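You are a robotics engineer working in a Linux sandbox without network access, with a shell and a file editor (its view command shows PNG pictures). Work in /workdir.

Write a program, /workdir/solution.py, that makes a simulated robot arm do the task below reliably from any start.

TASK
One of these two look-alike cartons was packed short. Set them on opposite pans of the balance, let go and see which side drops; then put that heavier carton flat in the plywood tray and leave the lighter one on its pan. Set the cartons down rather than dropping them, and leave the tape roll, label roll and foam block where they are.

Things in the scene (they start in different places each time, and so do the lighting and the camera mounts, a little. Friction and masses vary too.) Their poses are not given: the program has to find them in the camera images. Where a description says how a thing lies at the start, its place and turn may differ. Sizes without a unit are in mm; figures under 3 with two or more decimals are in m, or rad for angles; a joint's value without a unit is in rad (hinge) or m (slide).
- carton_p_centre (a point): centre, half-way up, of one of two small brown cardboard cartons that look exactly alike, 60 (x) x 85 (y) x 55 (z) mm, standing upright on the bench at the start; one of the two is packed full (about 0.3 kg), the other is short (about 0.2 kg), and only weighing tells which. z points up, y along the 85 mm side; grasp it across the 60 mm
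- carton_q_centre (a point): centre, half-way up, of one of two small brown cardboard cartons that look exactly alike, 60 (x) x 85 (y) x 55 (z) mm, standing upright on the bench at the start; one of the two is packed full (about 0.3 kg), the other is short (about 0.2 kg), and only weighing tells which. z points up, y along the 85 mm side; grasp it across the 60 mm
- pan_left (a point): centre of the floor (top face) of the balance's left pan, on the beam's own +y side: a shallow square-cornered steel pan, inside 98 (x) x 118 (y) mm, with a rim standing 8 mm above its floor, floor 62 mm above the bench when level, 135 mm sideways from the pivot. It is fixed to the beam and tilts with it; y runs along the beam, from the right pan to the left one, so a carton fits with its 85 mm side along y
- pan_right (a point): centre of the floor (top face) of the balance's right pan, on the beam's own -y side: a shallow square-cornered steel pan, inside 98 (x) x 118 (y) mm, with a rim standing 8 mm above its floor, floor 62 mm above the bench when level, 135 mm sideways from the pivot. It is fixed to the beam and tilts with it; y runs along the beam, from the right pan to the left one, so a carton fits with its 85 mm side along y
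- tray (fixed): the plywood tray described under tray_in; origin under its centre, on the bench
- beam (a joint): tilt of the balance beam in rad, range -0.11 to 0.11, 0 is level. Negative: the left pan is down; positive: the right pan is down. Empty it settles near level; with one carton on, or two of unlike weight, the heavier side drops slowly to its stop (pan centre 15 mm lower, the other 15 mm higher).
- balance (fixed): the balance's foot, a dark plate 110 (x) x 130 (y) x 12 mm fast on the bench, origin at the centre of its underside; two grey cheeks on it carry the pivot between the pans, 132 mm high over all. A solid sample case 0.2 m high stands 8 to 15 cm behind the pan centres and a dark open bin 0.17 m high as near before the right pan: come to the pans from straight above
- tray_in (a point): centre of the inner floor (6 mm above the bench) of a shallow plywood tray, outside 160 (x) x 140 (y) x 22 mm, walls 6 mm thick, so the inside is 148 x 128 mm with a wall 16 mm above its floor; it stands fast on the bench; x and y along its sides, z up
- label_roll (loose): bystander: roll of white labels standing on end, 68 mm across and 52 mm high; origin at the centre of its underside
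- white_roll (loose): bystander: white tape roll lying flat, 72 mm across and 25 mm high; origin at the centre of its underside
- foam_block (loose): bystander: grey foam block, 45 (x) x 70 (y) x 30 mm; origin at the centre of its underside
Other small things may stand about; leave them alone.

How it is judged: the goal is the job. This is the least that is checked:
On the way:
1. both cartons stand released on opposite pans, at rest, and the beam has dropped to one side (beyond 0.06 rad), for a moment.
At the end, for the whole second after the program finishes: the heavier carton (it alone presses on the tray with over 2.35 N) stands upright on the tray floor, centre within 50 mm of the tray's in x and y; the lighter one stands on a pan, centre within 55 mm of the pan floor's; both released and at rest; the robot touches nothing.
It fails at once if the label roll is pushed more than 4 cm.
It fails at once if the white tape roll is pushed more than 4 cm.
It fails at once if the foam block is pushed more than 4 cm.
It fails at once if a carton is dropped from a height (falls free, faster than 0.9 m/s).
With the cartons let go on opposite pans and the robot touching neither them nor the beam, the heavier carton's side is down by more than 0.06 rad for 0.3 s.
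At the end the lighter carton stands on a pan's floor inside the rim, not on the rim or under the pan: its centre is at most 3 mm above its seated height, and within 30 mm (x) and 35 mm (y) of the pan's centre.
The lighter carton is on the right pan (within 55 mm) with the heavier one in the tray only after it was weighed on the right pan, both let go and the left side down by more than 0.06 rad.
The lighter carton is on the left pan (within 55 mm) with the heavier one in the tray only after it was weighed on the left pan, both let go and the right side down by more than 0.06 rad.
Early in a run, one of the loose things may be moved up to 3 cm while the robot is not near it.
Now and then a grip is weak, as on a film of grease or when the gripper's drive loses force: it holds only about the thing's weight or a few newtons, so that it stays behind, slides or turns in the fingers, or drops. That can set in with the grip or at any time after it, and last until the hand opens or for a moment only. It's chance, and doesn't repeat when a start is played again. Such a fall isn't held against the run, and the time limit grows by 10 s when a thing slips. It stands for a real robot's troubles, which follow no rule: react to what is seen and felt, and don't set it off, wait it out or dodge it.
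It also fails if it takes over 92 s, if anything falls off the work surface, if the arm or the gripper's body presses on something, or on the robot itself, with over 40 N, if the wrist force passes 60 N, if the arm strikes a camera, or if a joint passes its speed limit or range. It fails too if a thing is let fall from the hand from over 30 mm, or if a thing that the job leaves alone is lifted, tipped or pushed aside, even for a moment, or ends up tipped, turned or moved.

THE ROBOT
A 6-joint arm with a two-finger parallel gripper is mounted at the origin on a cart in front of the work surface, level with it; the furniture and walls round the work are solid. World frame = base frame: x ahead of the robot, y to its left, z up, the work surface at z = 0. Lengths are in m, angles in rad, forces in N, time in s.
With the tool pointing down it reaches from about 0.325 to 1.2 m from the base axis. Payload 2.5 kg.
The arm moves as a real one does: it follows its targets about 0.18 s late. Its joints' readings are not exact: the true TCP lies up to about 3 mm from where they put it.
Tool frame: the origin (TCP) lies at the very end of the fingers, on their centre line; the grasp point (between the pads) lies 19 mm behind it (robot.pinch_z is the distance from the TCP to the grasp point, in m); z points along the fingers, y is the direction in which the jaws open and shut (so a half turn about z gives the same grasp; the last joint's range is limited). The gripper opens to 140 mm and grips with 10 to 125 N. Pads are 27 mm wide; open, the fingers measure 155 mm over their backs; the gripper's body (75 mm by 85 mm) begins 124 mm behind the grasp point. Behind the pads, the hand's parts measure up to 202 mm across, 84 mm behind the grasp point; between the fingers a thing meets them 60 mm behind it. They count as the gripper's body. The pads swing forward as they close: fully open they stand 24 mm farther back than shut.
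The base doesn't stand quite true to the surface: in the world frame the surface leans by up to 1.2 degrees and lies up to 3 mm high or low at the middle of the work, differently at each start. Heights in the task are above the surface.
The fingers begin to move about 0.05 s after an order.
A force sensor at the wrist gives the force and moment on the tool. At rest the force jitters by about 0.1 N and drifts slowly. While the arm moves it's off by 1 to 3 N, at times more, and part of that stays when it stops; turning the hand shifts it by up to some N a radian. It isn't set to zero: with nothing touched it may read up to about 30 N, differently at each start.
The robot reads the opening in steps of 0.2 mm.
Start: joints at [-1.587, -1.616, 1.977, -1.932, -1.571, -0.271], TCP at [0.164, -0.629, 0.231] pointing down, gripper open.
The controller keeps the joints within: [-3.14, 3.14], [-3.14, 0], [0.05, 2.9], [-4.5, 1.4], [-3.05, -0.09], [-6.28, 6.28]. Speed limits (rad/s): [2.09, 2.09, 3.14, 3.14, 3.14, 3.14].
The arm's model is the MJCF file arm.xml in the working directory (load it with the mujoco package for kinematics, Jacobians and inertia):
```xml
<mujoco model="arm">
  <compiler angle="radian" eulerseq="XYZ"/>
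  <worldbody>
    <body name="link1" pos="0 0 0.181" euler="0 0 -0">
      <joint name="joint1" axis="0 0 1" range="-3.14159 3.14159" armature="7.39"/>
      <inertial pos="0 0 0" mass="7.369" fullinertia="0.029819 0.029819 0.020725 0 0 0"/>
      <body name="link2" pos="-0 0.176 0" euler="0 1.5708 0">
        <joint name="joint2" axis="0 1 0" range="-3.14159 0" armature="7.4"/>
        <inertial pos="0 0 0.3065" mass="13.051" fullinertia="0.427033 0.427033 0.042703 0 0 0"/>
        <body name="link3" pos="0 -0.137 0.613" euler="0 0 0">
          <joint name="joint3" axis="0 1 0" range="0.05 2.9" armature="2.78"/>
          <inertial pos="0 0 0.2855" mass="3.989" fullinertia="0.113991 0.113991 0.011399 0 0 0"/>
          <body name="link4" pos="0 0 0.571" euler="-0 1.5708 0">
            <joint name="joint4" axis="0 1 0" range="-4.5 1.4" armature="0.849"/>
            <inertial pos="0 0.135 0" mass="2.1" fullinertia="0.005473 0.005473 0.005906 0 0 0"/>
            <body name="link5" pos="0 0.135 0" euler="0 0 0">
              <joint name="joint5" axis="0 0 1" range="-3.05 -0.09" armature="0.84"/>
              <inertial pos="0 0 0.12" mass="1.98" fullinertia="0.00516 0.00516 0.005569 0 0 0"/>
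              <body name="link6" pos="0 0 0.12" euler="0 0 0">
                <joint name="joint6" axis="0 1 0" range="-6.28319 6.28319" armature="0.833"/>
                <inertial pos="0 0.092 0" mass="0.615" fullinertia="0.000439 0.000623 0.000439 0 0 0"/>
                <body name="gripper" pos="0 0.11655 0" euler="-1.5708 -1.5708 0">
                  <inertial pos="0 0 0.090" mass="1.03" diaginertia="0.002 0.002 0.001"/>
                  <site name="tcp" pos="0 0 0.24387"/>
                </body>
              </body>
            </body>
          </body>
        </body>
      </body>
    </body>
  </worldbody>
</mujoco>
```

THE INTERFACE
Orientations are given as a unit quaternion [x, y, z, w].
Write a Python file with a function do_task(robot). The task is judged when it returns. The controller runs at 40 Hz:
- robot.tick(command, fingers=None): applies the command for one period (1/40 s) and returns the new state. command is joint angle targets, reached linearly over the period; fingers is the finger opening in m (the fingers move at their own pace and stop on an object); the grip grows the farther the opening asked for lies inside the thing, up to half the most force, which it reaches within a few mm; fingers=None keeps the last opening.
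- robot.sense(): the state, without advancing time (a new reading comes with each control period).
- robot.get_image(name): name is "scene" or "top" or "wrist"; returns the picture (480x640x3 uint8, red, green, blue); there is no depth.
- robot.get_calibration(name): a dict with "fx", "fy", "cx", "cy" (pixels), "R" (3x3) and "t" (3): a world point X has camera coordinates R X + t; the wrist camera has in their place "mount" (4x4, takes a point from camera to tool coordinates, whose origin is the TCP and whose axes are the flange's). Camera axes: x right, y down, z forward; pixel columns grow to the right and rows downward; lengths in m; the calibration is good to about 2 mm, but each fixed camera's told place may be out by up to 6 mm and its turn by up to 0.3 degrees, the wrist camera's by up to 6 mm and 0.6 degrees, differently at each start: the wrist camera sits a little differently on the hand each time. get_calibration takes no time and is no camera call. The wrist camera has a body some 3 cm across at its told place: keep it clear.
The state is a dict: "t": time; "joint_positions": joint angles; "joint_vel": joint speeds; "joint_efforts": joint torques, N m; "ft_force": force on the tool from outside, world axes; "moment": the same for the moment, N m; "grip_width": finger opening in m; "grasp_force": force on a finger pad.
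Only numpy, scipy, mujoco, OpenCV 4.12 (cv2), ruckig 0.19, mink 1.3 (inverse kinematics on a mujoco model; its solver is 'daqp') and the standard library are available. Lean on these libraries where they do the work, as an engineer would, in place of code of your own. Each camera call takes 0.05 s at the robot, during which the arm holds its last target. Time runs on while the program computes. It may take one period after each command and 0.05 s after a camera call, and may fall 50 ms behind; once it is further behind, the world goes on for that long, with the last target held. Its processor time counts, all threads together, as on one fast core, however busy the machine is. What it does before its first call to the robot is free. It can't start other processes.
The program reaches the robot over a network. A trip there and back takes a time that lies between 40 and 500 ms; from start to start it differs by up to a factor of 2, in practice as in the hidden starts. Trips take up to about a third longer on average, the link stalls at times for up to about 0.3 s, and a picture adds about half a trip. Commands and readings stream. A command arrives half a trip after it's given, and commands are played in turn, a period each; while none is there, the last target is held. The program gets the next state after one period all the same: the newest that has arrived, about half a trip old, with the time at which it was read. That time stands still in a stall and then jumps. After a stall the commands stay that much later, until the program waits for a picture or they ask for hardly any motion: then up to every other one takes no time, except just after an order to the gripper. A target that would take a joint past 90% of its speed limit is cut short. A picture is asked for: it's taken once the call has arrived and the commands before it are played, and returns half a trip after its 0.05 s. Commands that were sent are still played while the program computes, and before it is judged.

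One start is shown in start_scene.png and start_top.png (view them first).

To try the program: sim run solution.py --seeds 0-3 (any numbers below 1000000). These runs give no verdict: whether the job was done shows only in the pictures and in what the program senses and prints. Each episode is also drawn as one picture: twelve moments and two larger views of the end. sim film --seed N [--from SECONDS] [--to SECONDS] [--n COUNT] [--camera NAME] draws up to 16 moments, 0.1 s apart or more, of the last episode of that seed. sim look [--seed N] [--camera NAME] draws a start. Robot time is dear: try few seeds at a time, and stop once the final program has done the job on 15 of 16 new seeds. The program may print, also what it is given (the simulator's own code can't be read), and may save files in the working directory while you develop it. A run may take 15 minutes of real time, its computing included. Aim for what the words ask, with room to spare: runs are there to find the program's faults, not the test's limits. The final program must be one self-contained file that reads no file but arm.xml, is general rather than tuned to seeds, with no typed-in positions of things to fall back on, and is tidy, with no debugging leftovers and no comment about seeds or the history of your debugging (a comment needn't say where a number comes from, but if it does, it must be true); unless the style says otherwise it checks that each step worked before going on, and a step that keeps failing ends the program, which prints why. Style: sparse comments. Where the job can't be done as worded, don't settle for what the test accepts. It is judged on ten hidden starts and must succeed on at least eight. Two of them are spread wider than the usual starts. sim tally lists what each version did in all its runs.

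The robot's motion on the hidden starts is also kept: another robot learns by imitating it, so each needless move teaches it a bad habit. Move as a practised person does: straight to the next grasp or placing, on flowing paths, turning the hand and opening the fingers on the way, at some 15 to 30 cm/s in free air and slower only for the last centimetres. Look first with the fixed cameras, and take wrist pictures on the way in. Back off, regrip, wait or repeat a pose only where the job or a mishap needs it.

View /workdir/start_scene.png

View /workdir/start_top.png

```bash
cd /workdir; ls -la; sim --help; nproc; python -V; cat arm.xml | head -5
```

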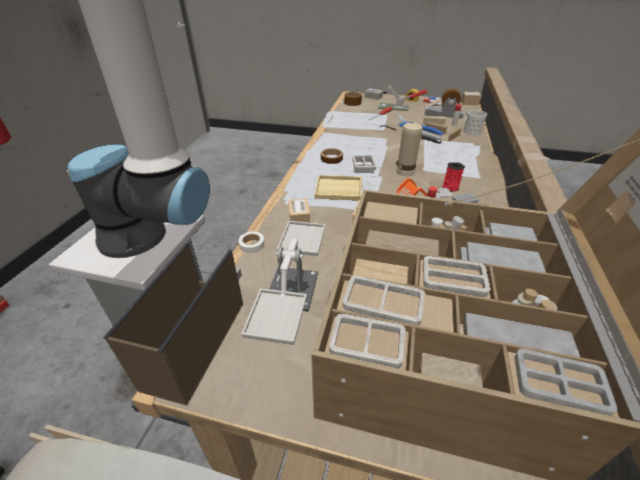

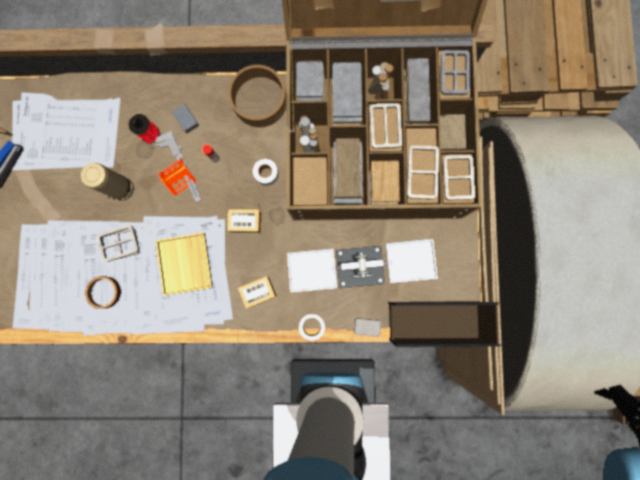

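```text
total 828
drwxr-xr-x  3 agent agent   4096 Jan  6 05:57 .
drwxr-xr-x 23 root  root    4096 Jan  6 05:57 ..
-rw-r--r--  1 agent agent   1916 Jan  1  1970 arm.xml
drwxr-xr-x  2 agent agent   4096 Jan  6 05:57 pics
-rw-r--r--  1 agent agent 381292 Jan  1  1970 start_scene.png
-rw-r--r--  1 agent agent 445751 Jan  1  1970 start_top.png
usage: sim [-h] {run,look,film,tally} ...

positional arguments:
  {run,look,film,tally}

options:
  -h, --help            show this help message and exit
4
Python 3.13.15
<mujoco model="arm">
  <compiler angle="radian" eulerseq="XYZ"/>
  <worldbody>
    <body name="link1" pos="0 0 0.181" euler="0 0 -0">
      <joint name="joint1" axis="0 0 1" range="-3.14159 3.14159" armature="7.39"/>
```

```bash
cd /workdir; for c in run look film tally; do sim $c --help; done; ls pics; sim look --seed 1; ls pics
```

```text
usage: sim run [-h] [--seeds SEEDS] [--film] program

positional arguments:
  program

options:
  -h, --help     show this help message and exit
  --seeds SEEDS
  --film
usage: sim look [-h] [--seed SEED] [--camera CAMERA]

options:
  -h, --help       show this help message and exit
  --seed SEED
  --camera CAMERA
usage: sim film [-h] [--seed SEED] [--from START] [--to STOP] [--n N]
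                [--camera CAMERA]

options:
  -h, --help       show this help message and exit
  --seed SEED
  --from START
  --to STOP
  --n N
  --camera CAMERA
usage: sim tally [-h] [program]

positional arguments:
  program

options:
  -h, --help  show this help message and exit
picture: /workdir/pics/look_1.png
look_1.png
```

```bash
cd /workdir; for s in 2 3 4 5 6 7; do sim look --seed $s --camera top; done; sim look --seed 1 --camera wrist; ls pics; python -c "
import cv2,glob
for f in glob.glob('pics/*'): print(f,cv2.imread(f).shape)"
```

View /workdir/pics/look_1.png

```text
picture: /workdir/pics/look_2.png
picture: /workdir/pics/look_3.png
picture: /workdir/pics/look_4.png
picture: /workdir/pics/look_5.png
picture: /workdir/pics/look_6.png
picture: /workdir/pics/look_7.png
picture: /workdir/pics/look_8.png
look_1.png
look_2.png
look_3.png
look_4.png
look_5.png
look_6.png
look_7.png
look_8.png
pics/look_5.png (480, 640, 3)
pics/look_8.png (480, 640, 3)
pics/look_4.png (480, 640, 3)
pics/look_3.png (480, 640, 3)
pics/look_6.png (480, 640, 3)
pics/look_7.png (480, 640, 3)
pics/look_1.png (480, 640, 3)
pics/look_2.png (480, 640, 3)
```

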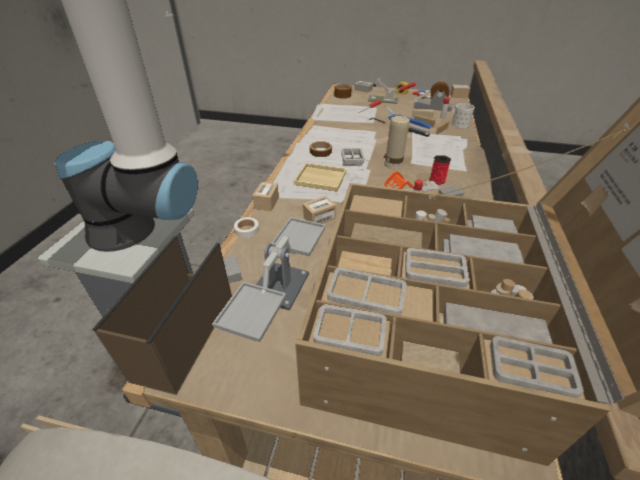

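```bash
cd /workdir; mkdir -p dev data; cat > dev/grab.py <<'E'
import numpy as np, pickle, time, os
def do_task(robot):
    s=robot.sense()
    d={'s':s}
    for n in ('top','scene','wrist'):
        d[n]=robot.get_image(n); d[n+'_c']=robot.get_calibration(n)
        print(n, robot.sense()['t'], d[n+'_c'])
    print(s, robot.pinch_z, [a for a in dir(robot) if a[0]!='_'])
    pickle.dump(d,open('/workdir/data/g_%d.pkl'%(time.time()*1000),'wb'))
E
sim run dev/grab.py --seeds 0-1; ls data; python -c "
import cv2,numpy as np
I=[cv2.imread('pics/look_%d.png'%i) for i in range(2,8)]
cv2.imwrite('pics/m.png',np.vstack([np.hstack(I[i:i+2]) for i in (0,2,4)]))"
```

View /workdir/pics/m.png

View /workdir/pics/look_8.png

```text
seed 0: ran (1.67 s)
  peaks (forces smoothed over 0.04 s; joint_speed as a share of its limit): {'wrist_N': 0.05, 'joint_speed': 0.0}
  printed:
    top 0.1 {'fx': 504.7428169994644, 'fy': 504.7428169994644, 'cx': 323.2573946792764, 'cy': 242.2448662370822, 'R': array([[ 0.0026641 , -0.99995314, -0.00930701],
           [-0.99513748, -0.00173466, -0.09848038],
           [ 0.09845962,  0.00952411, -0.99509547]]), 't': array([0.01622154, 0.60262992, 1.35226498])}
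    scene 0.225 {'fx': 356.69202673099045, 'fy': 356.69202673099045, 'cx': 317.82893455291463, 'cy': 234.67358932974525, 'R': array([[ 0.96708602,  0.25360255, -0.02074562],
           [ 0.14003546, -0.59853387, -0.78876313],
           [-0.2124493 ,  0.75989667, -0.61434709]]), 't': array([-0.5441576 , -0.0080495 ,  1.09907602])}
    wrist 0.35 {'fx': 414.2069787601097, 'fy': 414.2069787601097, 'cx': 318.6680764157506, 'cy': 234.26864792876884, 'mount': array([[ 4.66548693e-05, -9.80350618e-01, -1.97262928e-01,
             6.51598672e-02],
           [ 9.99999999e-01,  4.54056447e-05,  1.08556508e-05,
             3.39964322e-03],
           [-1.68549351e-06, -1.97262928e-01,  9.80350619e-01,
            -2.23520505e-01],
           [ 0.00000000e+00,  0.00000000e+00,  0.00000000e+00,
             1.00000000e+00]])}
    {'t': 0.0, 'joint_positions': array([-1.58700231, -1.61630105,  1.97740423, -1.93189898, -1.57080002,
           -0.2710059 ]), 'joint_vel': array([ 0.00104307, -0.00060776, -0.00177809, -0.00080935, -0.00129973,
           -0.00020114]), 'joint_efforts': array([-3.27167900e-01, -3.95619761e+01, -4.48187396e+01, -4.27966413e+00,
            4.08478589e-04,  2.35794515e-03]), 'ft_force': array([  4.32559702,   8.12928768, -13.60478639]), 'moment': array([ 0.27757199, -0.01679815,  0.07871839]), 'grasp_force': 0.0, 'grip_width': 0.14007999999999998} 0.0188 ['MotionError', 'get_calibration', 'get_image', 'pinch_z', 'sense', 'tick']
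seed 1: ran (1.66 s)
  peaks (forces smoothed over 0.04 s; joint_speed as a share of its limit): {'wrist_N': 0.03, 'joint_speed': 0.0}
  printed:
    top 0.1 {'fx': 504.7428169994644, 'fy': 504.7428169994644, 'cx': 323.2573946792764, 'cy': 242.2448662370822, 'R': array([[-0.01916883, -0.99979438,  0.00661475],
           [-0.99814716,  0.01875428, -0.05788378],
           [ 0.05774782, -0.00771206, -0.99830141]]), 't': array([0.01098291, 0.56886131, 1.36893721])}
    scene 0.225 {'fx': 356.69202673099045, 'fy': 356.69202673099045, 'cx': 317.82893455291463, 'cy': 234.67358932974525, 'R': array([[ 0.9712328 ,  0.23757605, -0.01626269],
           [ 0.13727756, -0.61438883, -0.77696926],
           [-0.1945809 ,  0.75238553, -0.62932844]]), 't': array([-0.59388392, -0.00823332,  1.0786489 ])}
    wrist 0.3333 {'fx': 414.2069787601097, 'fy': 414.2069787601097, 'cx': 318.6680764157506, 'cy': 234.26864792876884, 'mount': array([[ 4.66548693e-05, -9.80350618e-01, -1.97262928e-01,
             6.51601829e-02],
           [ 9.99999999e-01,  4.54056447e-05,  1.08556508e-05,
             3.39754399e-03],
           [-1.68549351e-06, -1.97262928e-01,  9.80350619e-01,
            -2.23518653e-01],
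           [ 0.00000000e+00,  0.00000000e+00,  0.00000000e+00,
             1.00000000e+00]])}
    {'t': 0.0, 'joint_positions': array([-1.5869995 , -1.6162985 ,  1.97740042, -1.93190201, -1.5707992 ,
           -0.27099846]), 'joint_vel': array([-0.00030373,  0.00047855, -0.0018139 , -0.00047459,  0.00214783,
            0.00115916]), 'joint_efforts': array([ 7.40336391e-01, -4.05656099e+01, -4.45894668e+01, -4.24838986e+00,
            4.49720564e-02,  5.74379979e-03]), 'ft_force': array([ 1.1596101 , -7.88144013, -3.51172758]), 'moment': array([ 0.02202167, -0.00488851,  0.02558092]), 'grasp_force': 0.0, 'grip_width': 0.14007999999999998} 0.0188 ['MotionError', 'get_calibration', 'get_image', 'pinch_z', 'sense', 'tick']
2 run
g_1799215161202.pkl
g_1799215162506.pkl
```

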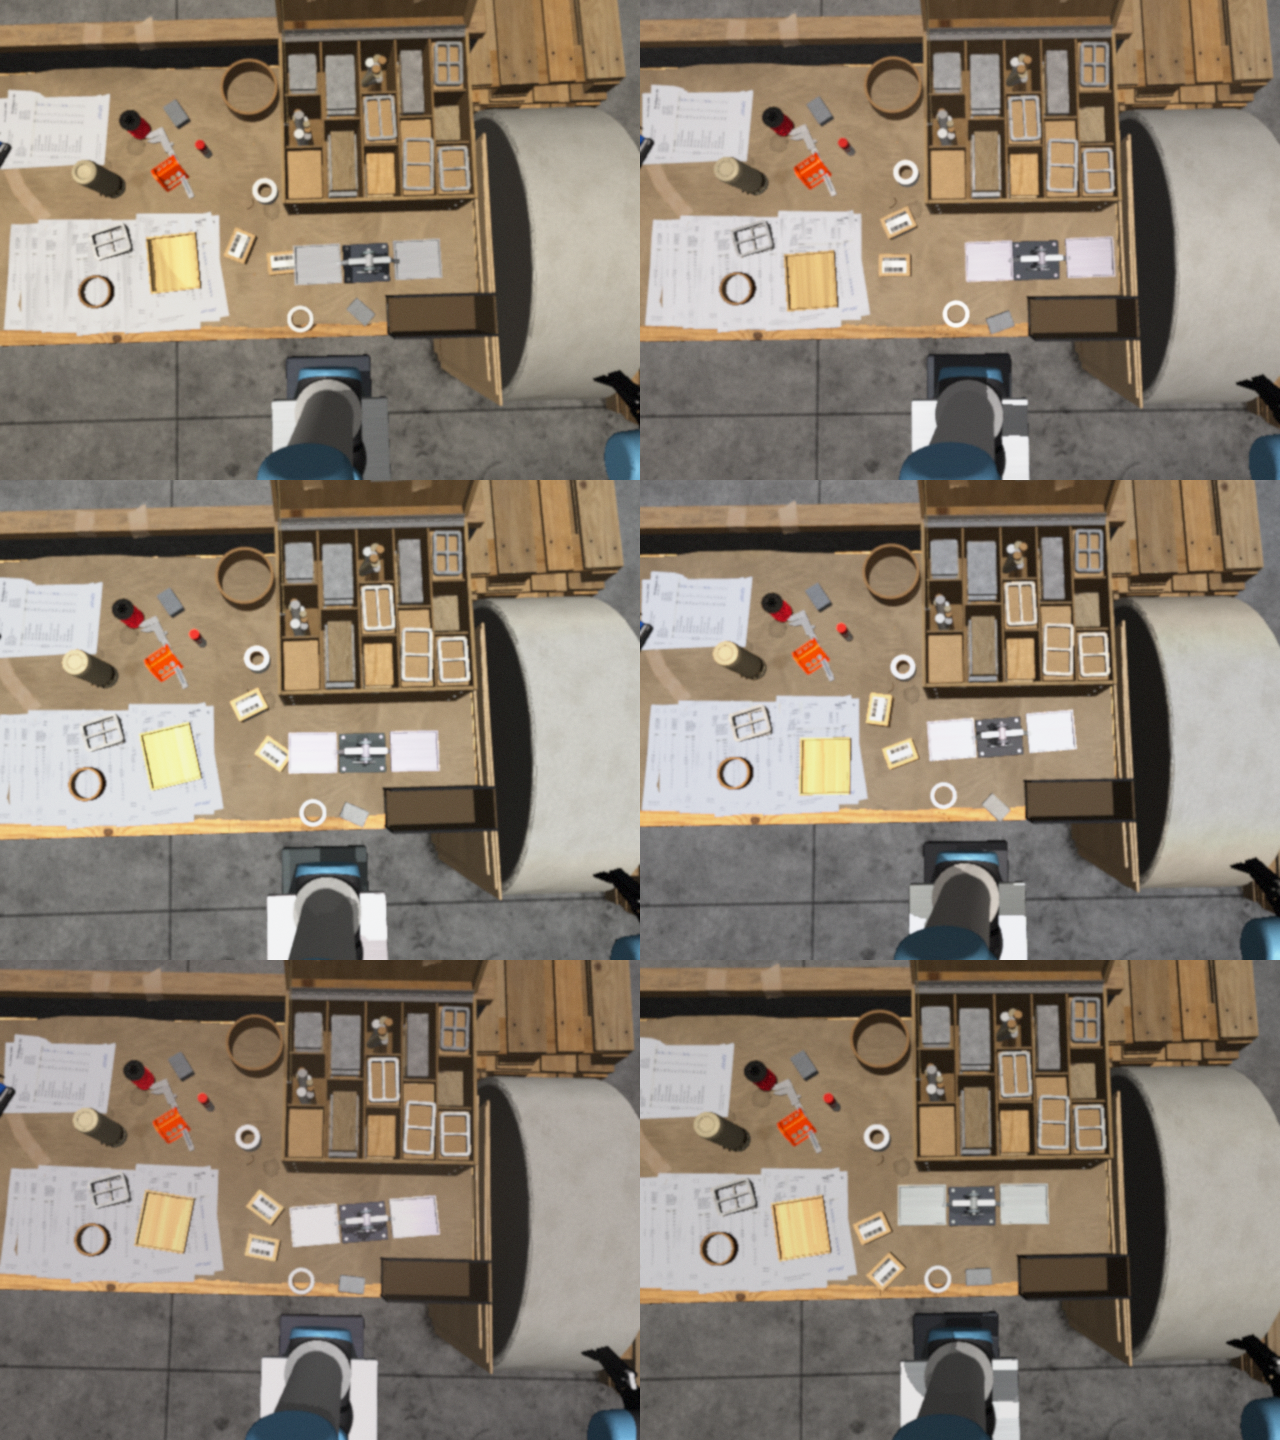

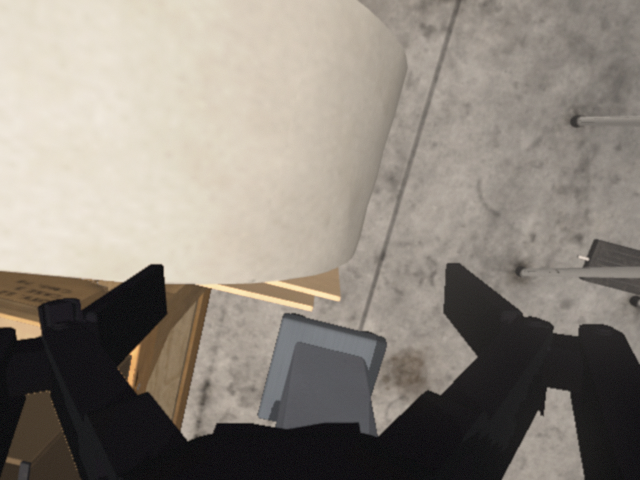

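```bash
cd /workdir; mkdir -p looks; for s in $(seq 0 47); do f=$(sim look --seed $s --camera top | awk '{print $2}'); mv $f looks/top_$s.png; done; python -c "
import cv2,numpy as np
I=[cv2.imread('looks/top_%d.png'%i)[140:360,120:500] for i in range(48)]
for k in (0,1):
  cv2.imwrite('pics/m%d.png'%k,np.vstack([np.hstack(I[24*k+i:24*k+i+4]) for i in range(0,24,4)]))"
```

View /workdir/pics/m0.png

View /workdir/pics/m1.png

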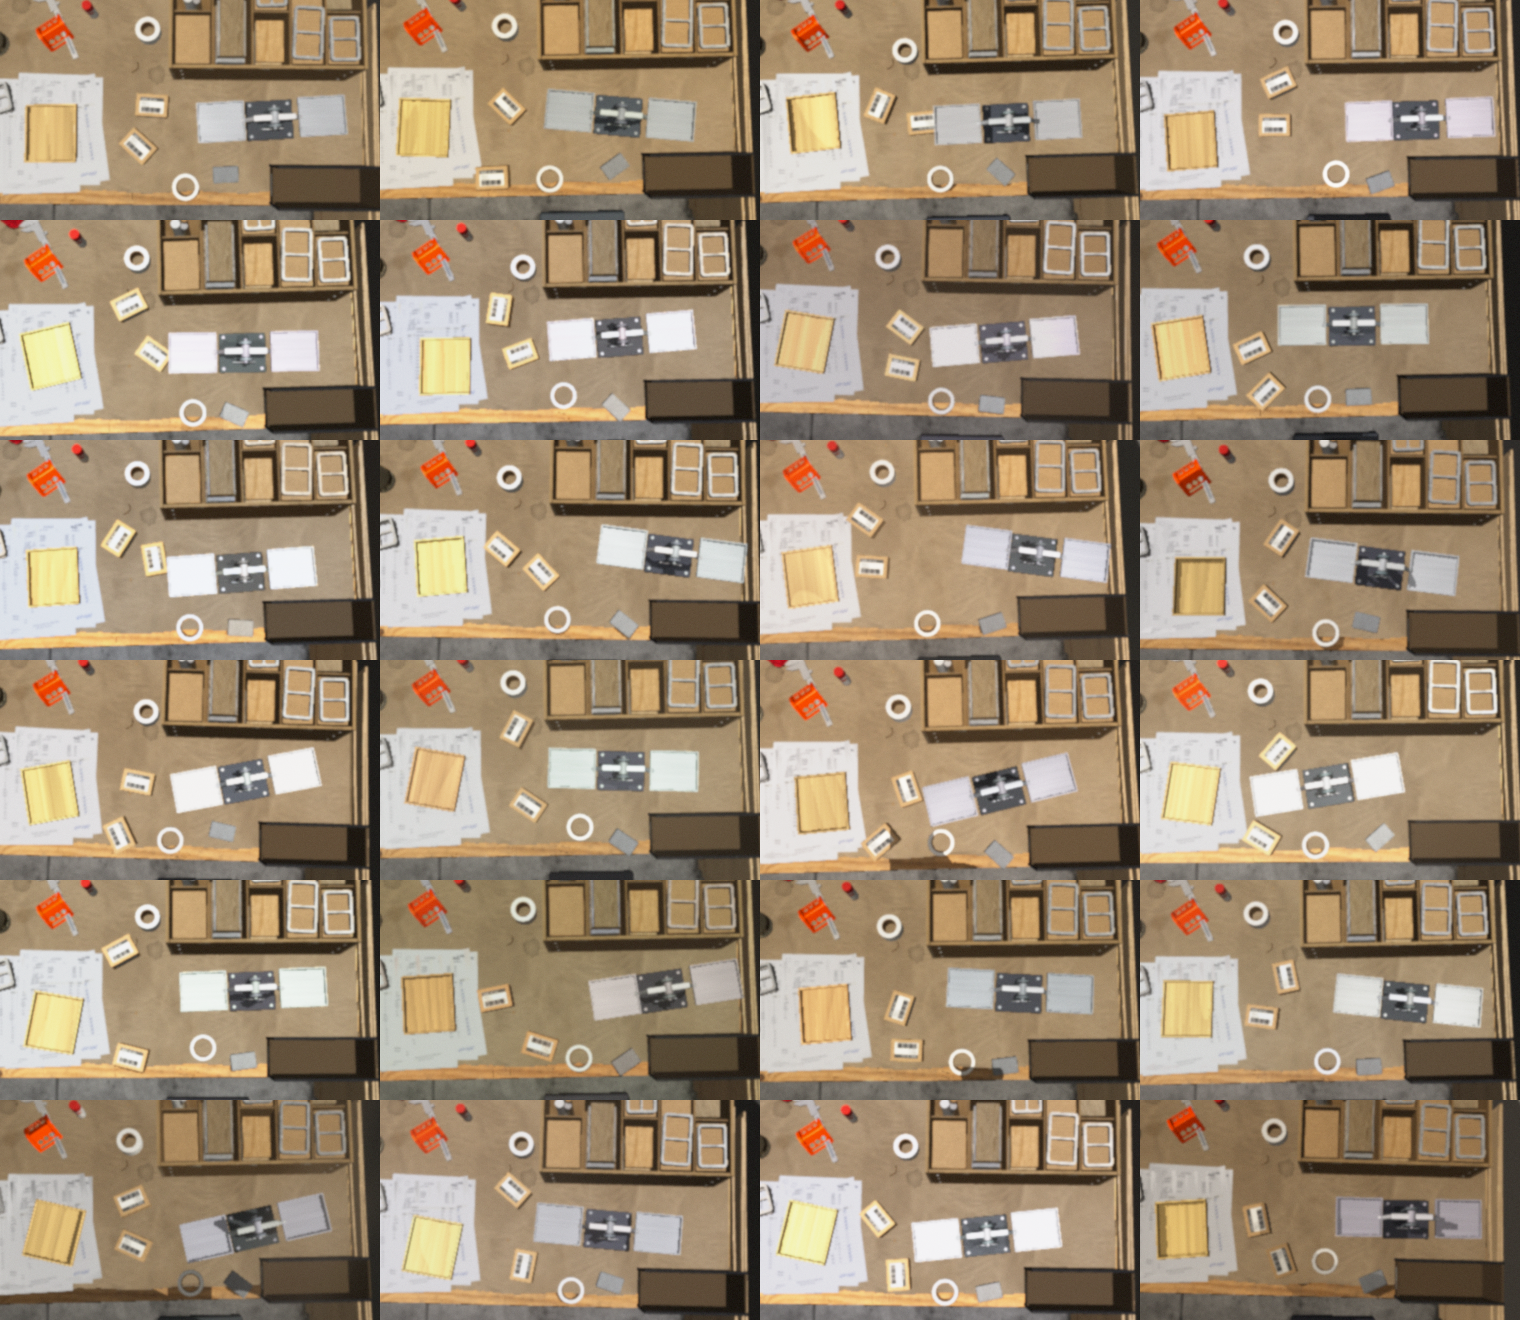

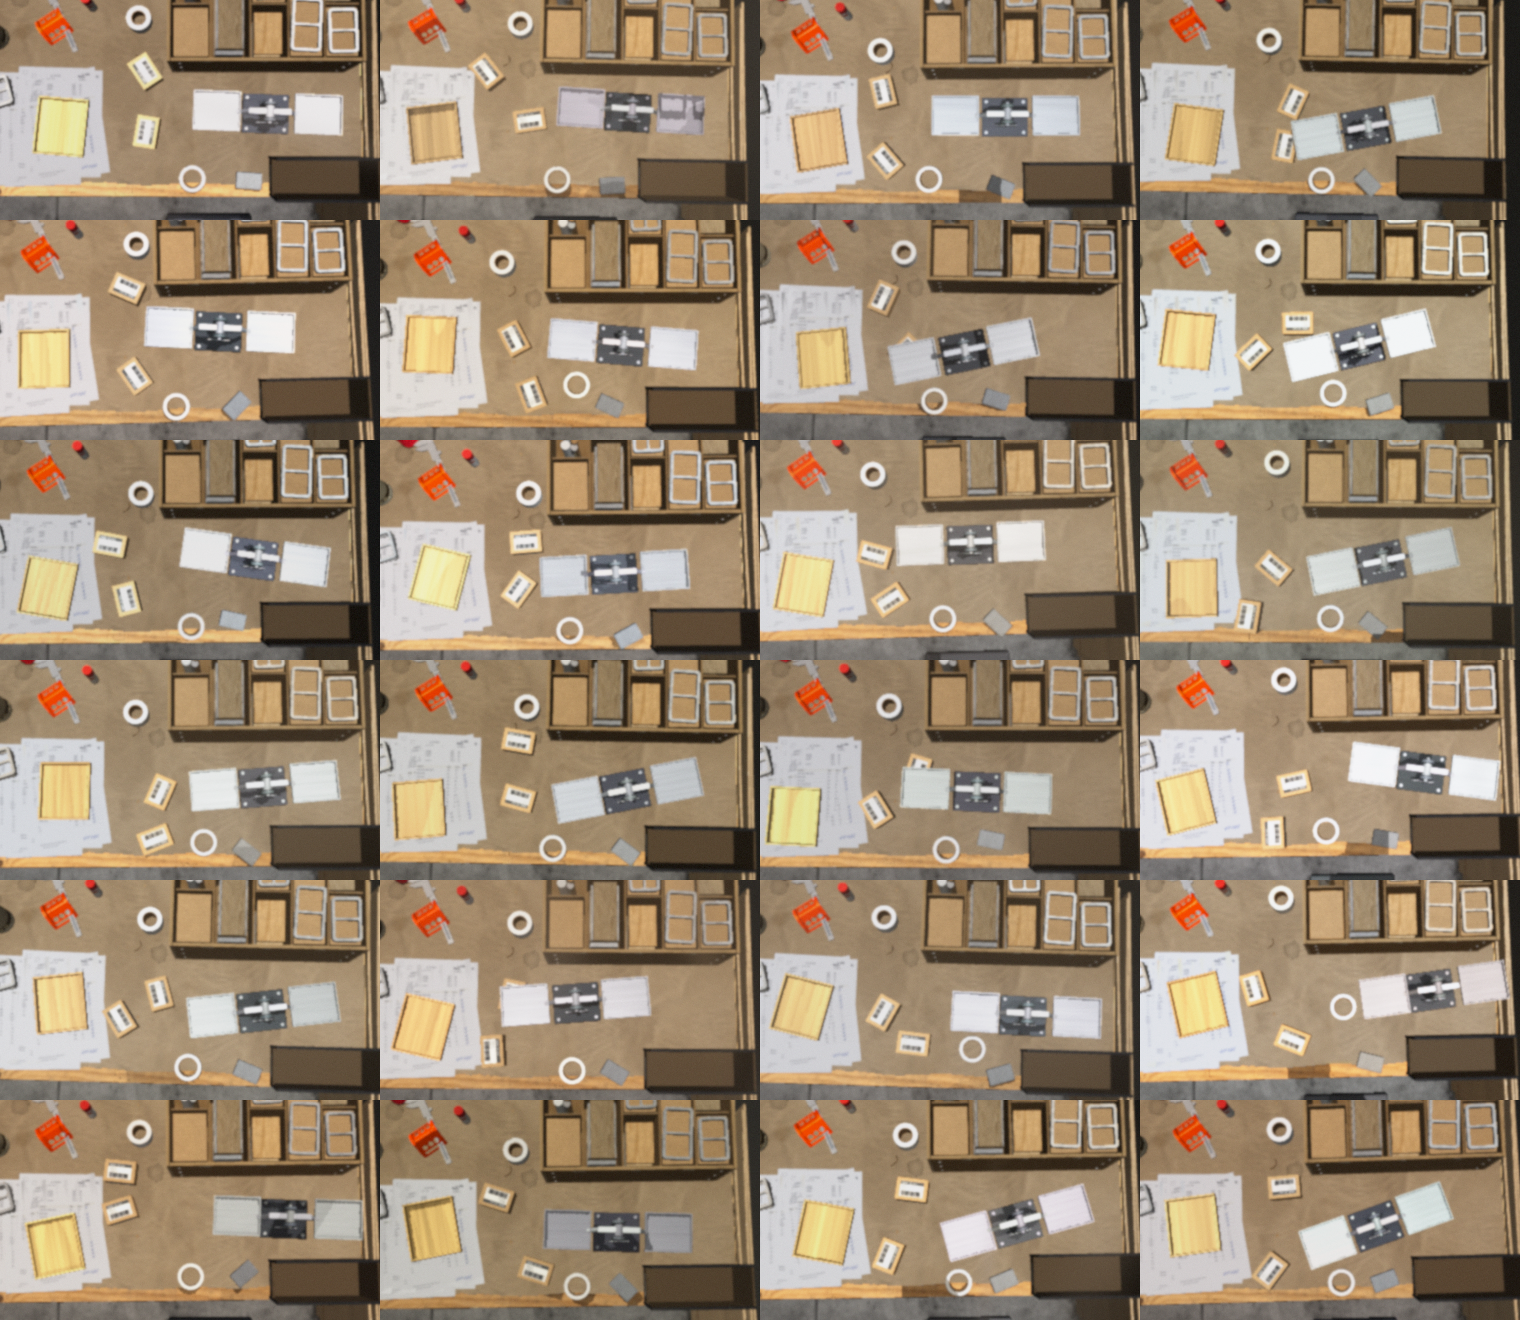

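```bash
cd /workdir; mv data/g_*1202.pkl data/g0.pkl; mv data/g_*2506.pkl data/g1.pkl; cat > dev/z.py <<'E'
import pickle,cv2,numpy as np
d=[pickle.load(open(f'data/g{i}.pkl','rb')) for i in (0,1)]
print(np.abs(d[0]['top'][...,::-1].astype(int)-cv2.imread('looks/top_0.png')).mean())
def bp(c,u,v,z):
    C=-c['R'].T@c['t'];r=c['R'].T@np.array([(u-c['cx'])/c['fx'],(v-c['cy'])/c['fy'],1]);return C+r*(z-C[2])/r[2]
for x in d:
  for n in('top_c','scene_c'): print(-x[n]['R'].T@x[n]['t'])
def rect(img,c,z,x0,x1,y0,y1,s):
    X,Y=np.meshgrid(np.arange(x1,x0,-s),np.arange(y1,y0,-s),indexing='ij')
    P=np.stack([X,Y,X*0+z],-1)@c['R'].T+c['t']
    return cv2.remap(img,(P[...,0]/P[...,2]*c['fx']+c['cx']).astype('f'),(P[...,1]/P[...,2]*c['fy']+c['cy']).astype('f'),cv2.INTER_CUBIC)
o=[]
for x,z in zip(d,(.06,.2)):
    r=rect(x['top'],x['top_c'],z,.2,.9,-.7,.7,.001)[...,::-1].copy()
    for k in range(0,1400,100): cv2.line(r,(k,0),(k,700),(0,255,0),1); cv2.putText(r,'%.1f'%(.7-k/1000),(k,12),0,.4,(0,0,255))
    for k in range(0,700,100): cv2.line(r,(0,k),(1400,k),(0,255,0),1); cv2.putText(r,'%.1f'%(.9-k/1000),(0,k+24),0,.4,(0,0,255))
    o.append(r)
cv2.imwrite('pics/m.png',np.vstack(o))
cv2.imwrite('pics/m0.png',np.vstack([cv2.resize(x['wrist'][200:400,:,::-1],None,fx=2.4,fy=2.4,interpolation=cv2.INTER_CUBIC) for x in d]))
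E
python dev/z.py
```

View /workdir/pics/m.png

View /workdir/pics/m0.png

```text
26.227522786458334
[0.48896469 0.01086939 1.39946715]
[ 0.78781426 -0.67552568  0.66276924]
[0.4665129  0.00438702 1.40513095]
[ 0.76087235 -0.70200236  0.65757611]
```

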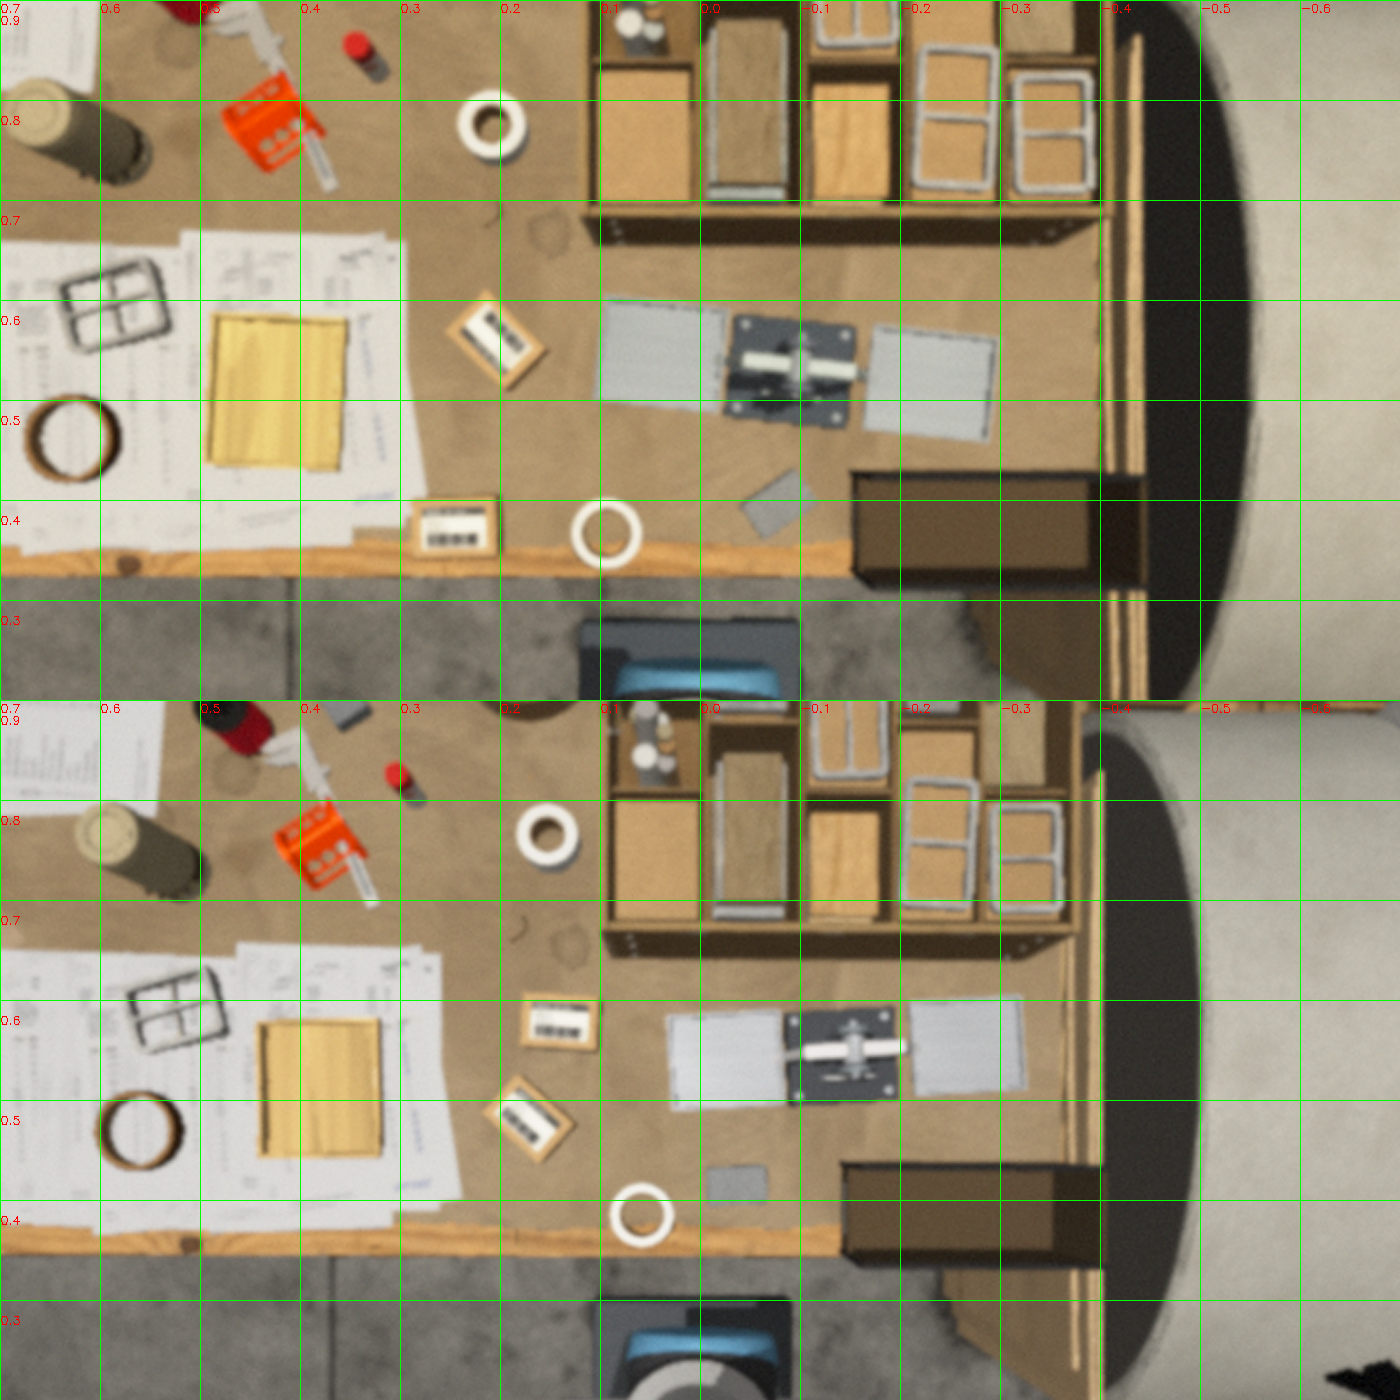

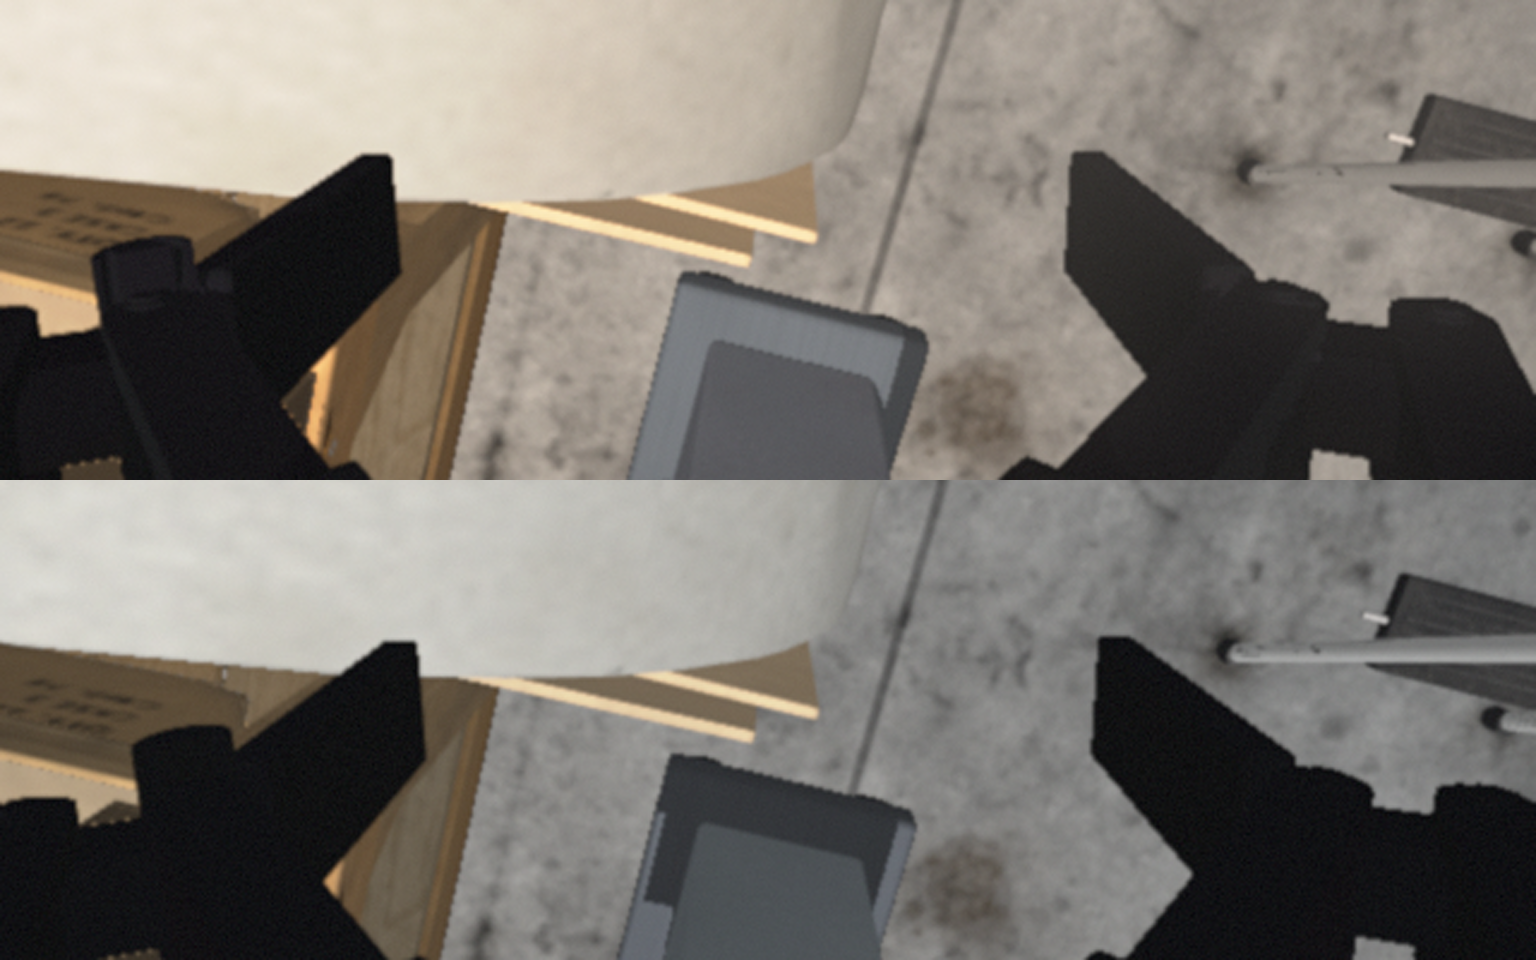

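```bash
cd /workdir; cat > dev/base.py <<'E'
import numpy as np, mujoco, mink, pickle, time
from scipy.spatial.transform import Rotation as Rot
M=mujoco.MjModel.from_xml_path('arm.xml'); D=mujoco.MjData(M)
def fk(q):
    D.qpos[:]=q; mujoco.mj_kinematics(M,D); T=np.eye(4); T[:3,:3]=D.site_xmat[0].reshape(3,3); T[:3,3]=D.site_xpos[0]; return T
def frame(p):
    T=np.eye(4); T[:3,:3]=Rot.from_euler('ZY',[p[3],-p[4]]).as_matrix()@np.diag([1,-1,-1]); T[:3,3]=p[:3]; return T
class A:
    def __init__(s,r):
        s.r=r; s.q=r.sense()['joint_positions'].copy(); T=fk(s.q); s.p=np.r_[T[:3,3],np.arctan2(T[1,0],T[0,0]),0]
        s.c=mink.Configuration(M); s.c.update(s.q); s.t=mink.FrameTask('tcp','site',1,1); s.log=[]; s.pics=[]; s.f=None
    def tick(s,p):
        s.t.set_target(mink.SE3.from_matrix(frame(p)))
        for _ in range(2): s.c.integrate_inplace(mink.solve_ik(s.c,[s.t],1,'daqp',1e-8,limits=[]),1)
        s.p=np.array(p); st=s.r.tick(s.c.q,s.f); s.log.append((s.p,s.f,st))
    def go(s,p,T,hold=.35):
        p0=s.p; n=int(T*40)
        for i in range(1,n+1):
            u=i/n; s.tick(p0+(np.array(p)-p0)*u**3*(10-15*u+6*u*u))
        for i in range(int(hold*40)): s.tick(s.p)
    def pic(s,n='wrist'):
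        im=s.r.get_image(n); s.pics.append((n,im,s.r.get_calibration(n),s.r.sense()))
    def save(s,name): pickle.dump((s.pics,s.log),open('/workdir/data/%s.pkl'%name,'wb'))
E
cat dev/base.py > dev/e1.py; cat >> dev/e1.py <<'E'
def do_task(r):
    a=A(r); print(a.p); a.pic('top'); a.pic('scene'); a.pic()
    h=np.pi/2
    a.go([.3,-.45,.33,.5,0],1.2,0); a.f=.09
    a.go([.55,-.2,.2,h,0],1.6); a.pic()
    a.go([.55,.0,.18,h,0],1.2); a.pic()
    a.go([.53,.2,.14,h,0],1.2); a.pic()
    a.go([.53,.2,.14,0,0],1.6); a.pic()
    a.go([.53,.2,.14,-h,0],1.6); a.pic()
    a.go([.53,.25,.12,-h,.6],1.2); a.pic();a.pic('scene')
    a.go([.53,.28,.10,-h,1.1],1.2); a.pic();a.pic('scene'); a.pic('top')
    a.save('e1_%d'%(a.pics[0][1].sum()%1000))
    print(a.pics[0][1].sum()%1000)
E
sim run dev/e1.py --seeds 30; sim run dev/e1.py --seeds 1; ls data pics
```

```text
seed 30: ran (16.06 s)
  peaks (forces smoothed over 0.04 s; joint_speed as a share of its limit): {'wrist_N': 1.39, 'joint_speed': 0.71}
  printed:
    [ 0.16382626 -0.62902786  0.23120839 -1.31600058  0.        ]
    578
seed 30 drawn, picture: /workdir/pics/film_3_30.png
1 run
seed 1: ran (16.1 s)
  peaks (forces smoothed over 0.04 s; joint_speed as a share of its limit): {'wrist_N': 1.37, 'joint_speed': 0.71}
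  printed:
    [ 0.16382778 -0.62902935  0.2312059  -1.31599736  0.        ]
    575
seed 1 drawn, picture: /workdir/pics/film_4_1.png
1 run
data:
e1_575.pkl
e1_578.pkl
g0.pkl
g1.pkl

pics:
film_3_30.png
film_4_1.png
look_1.png
look_2.png
look_3.png
look_4.png
look_5.png
look_6.png
look_7.png
look_8.png
m.png
m0.png
m1.png
```

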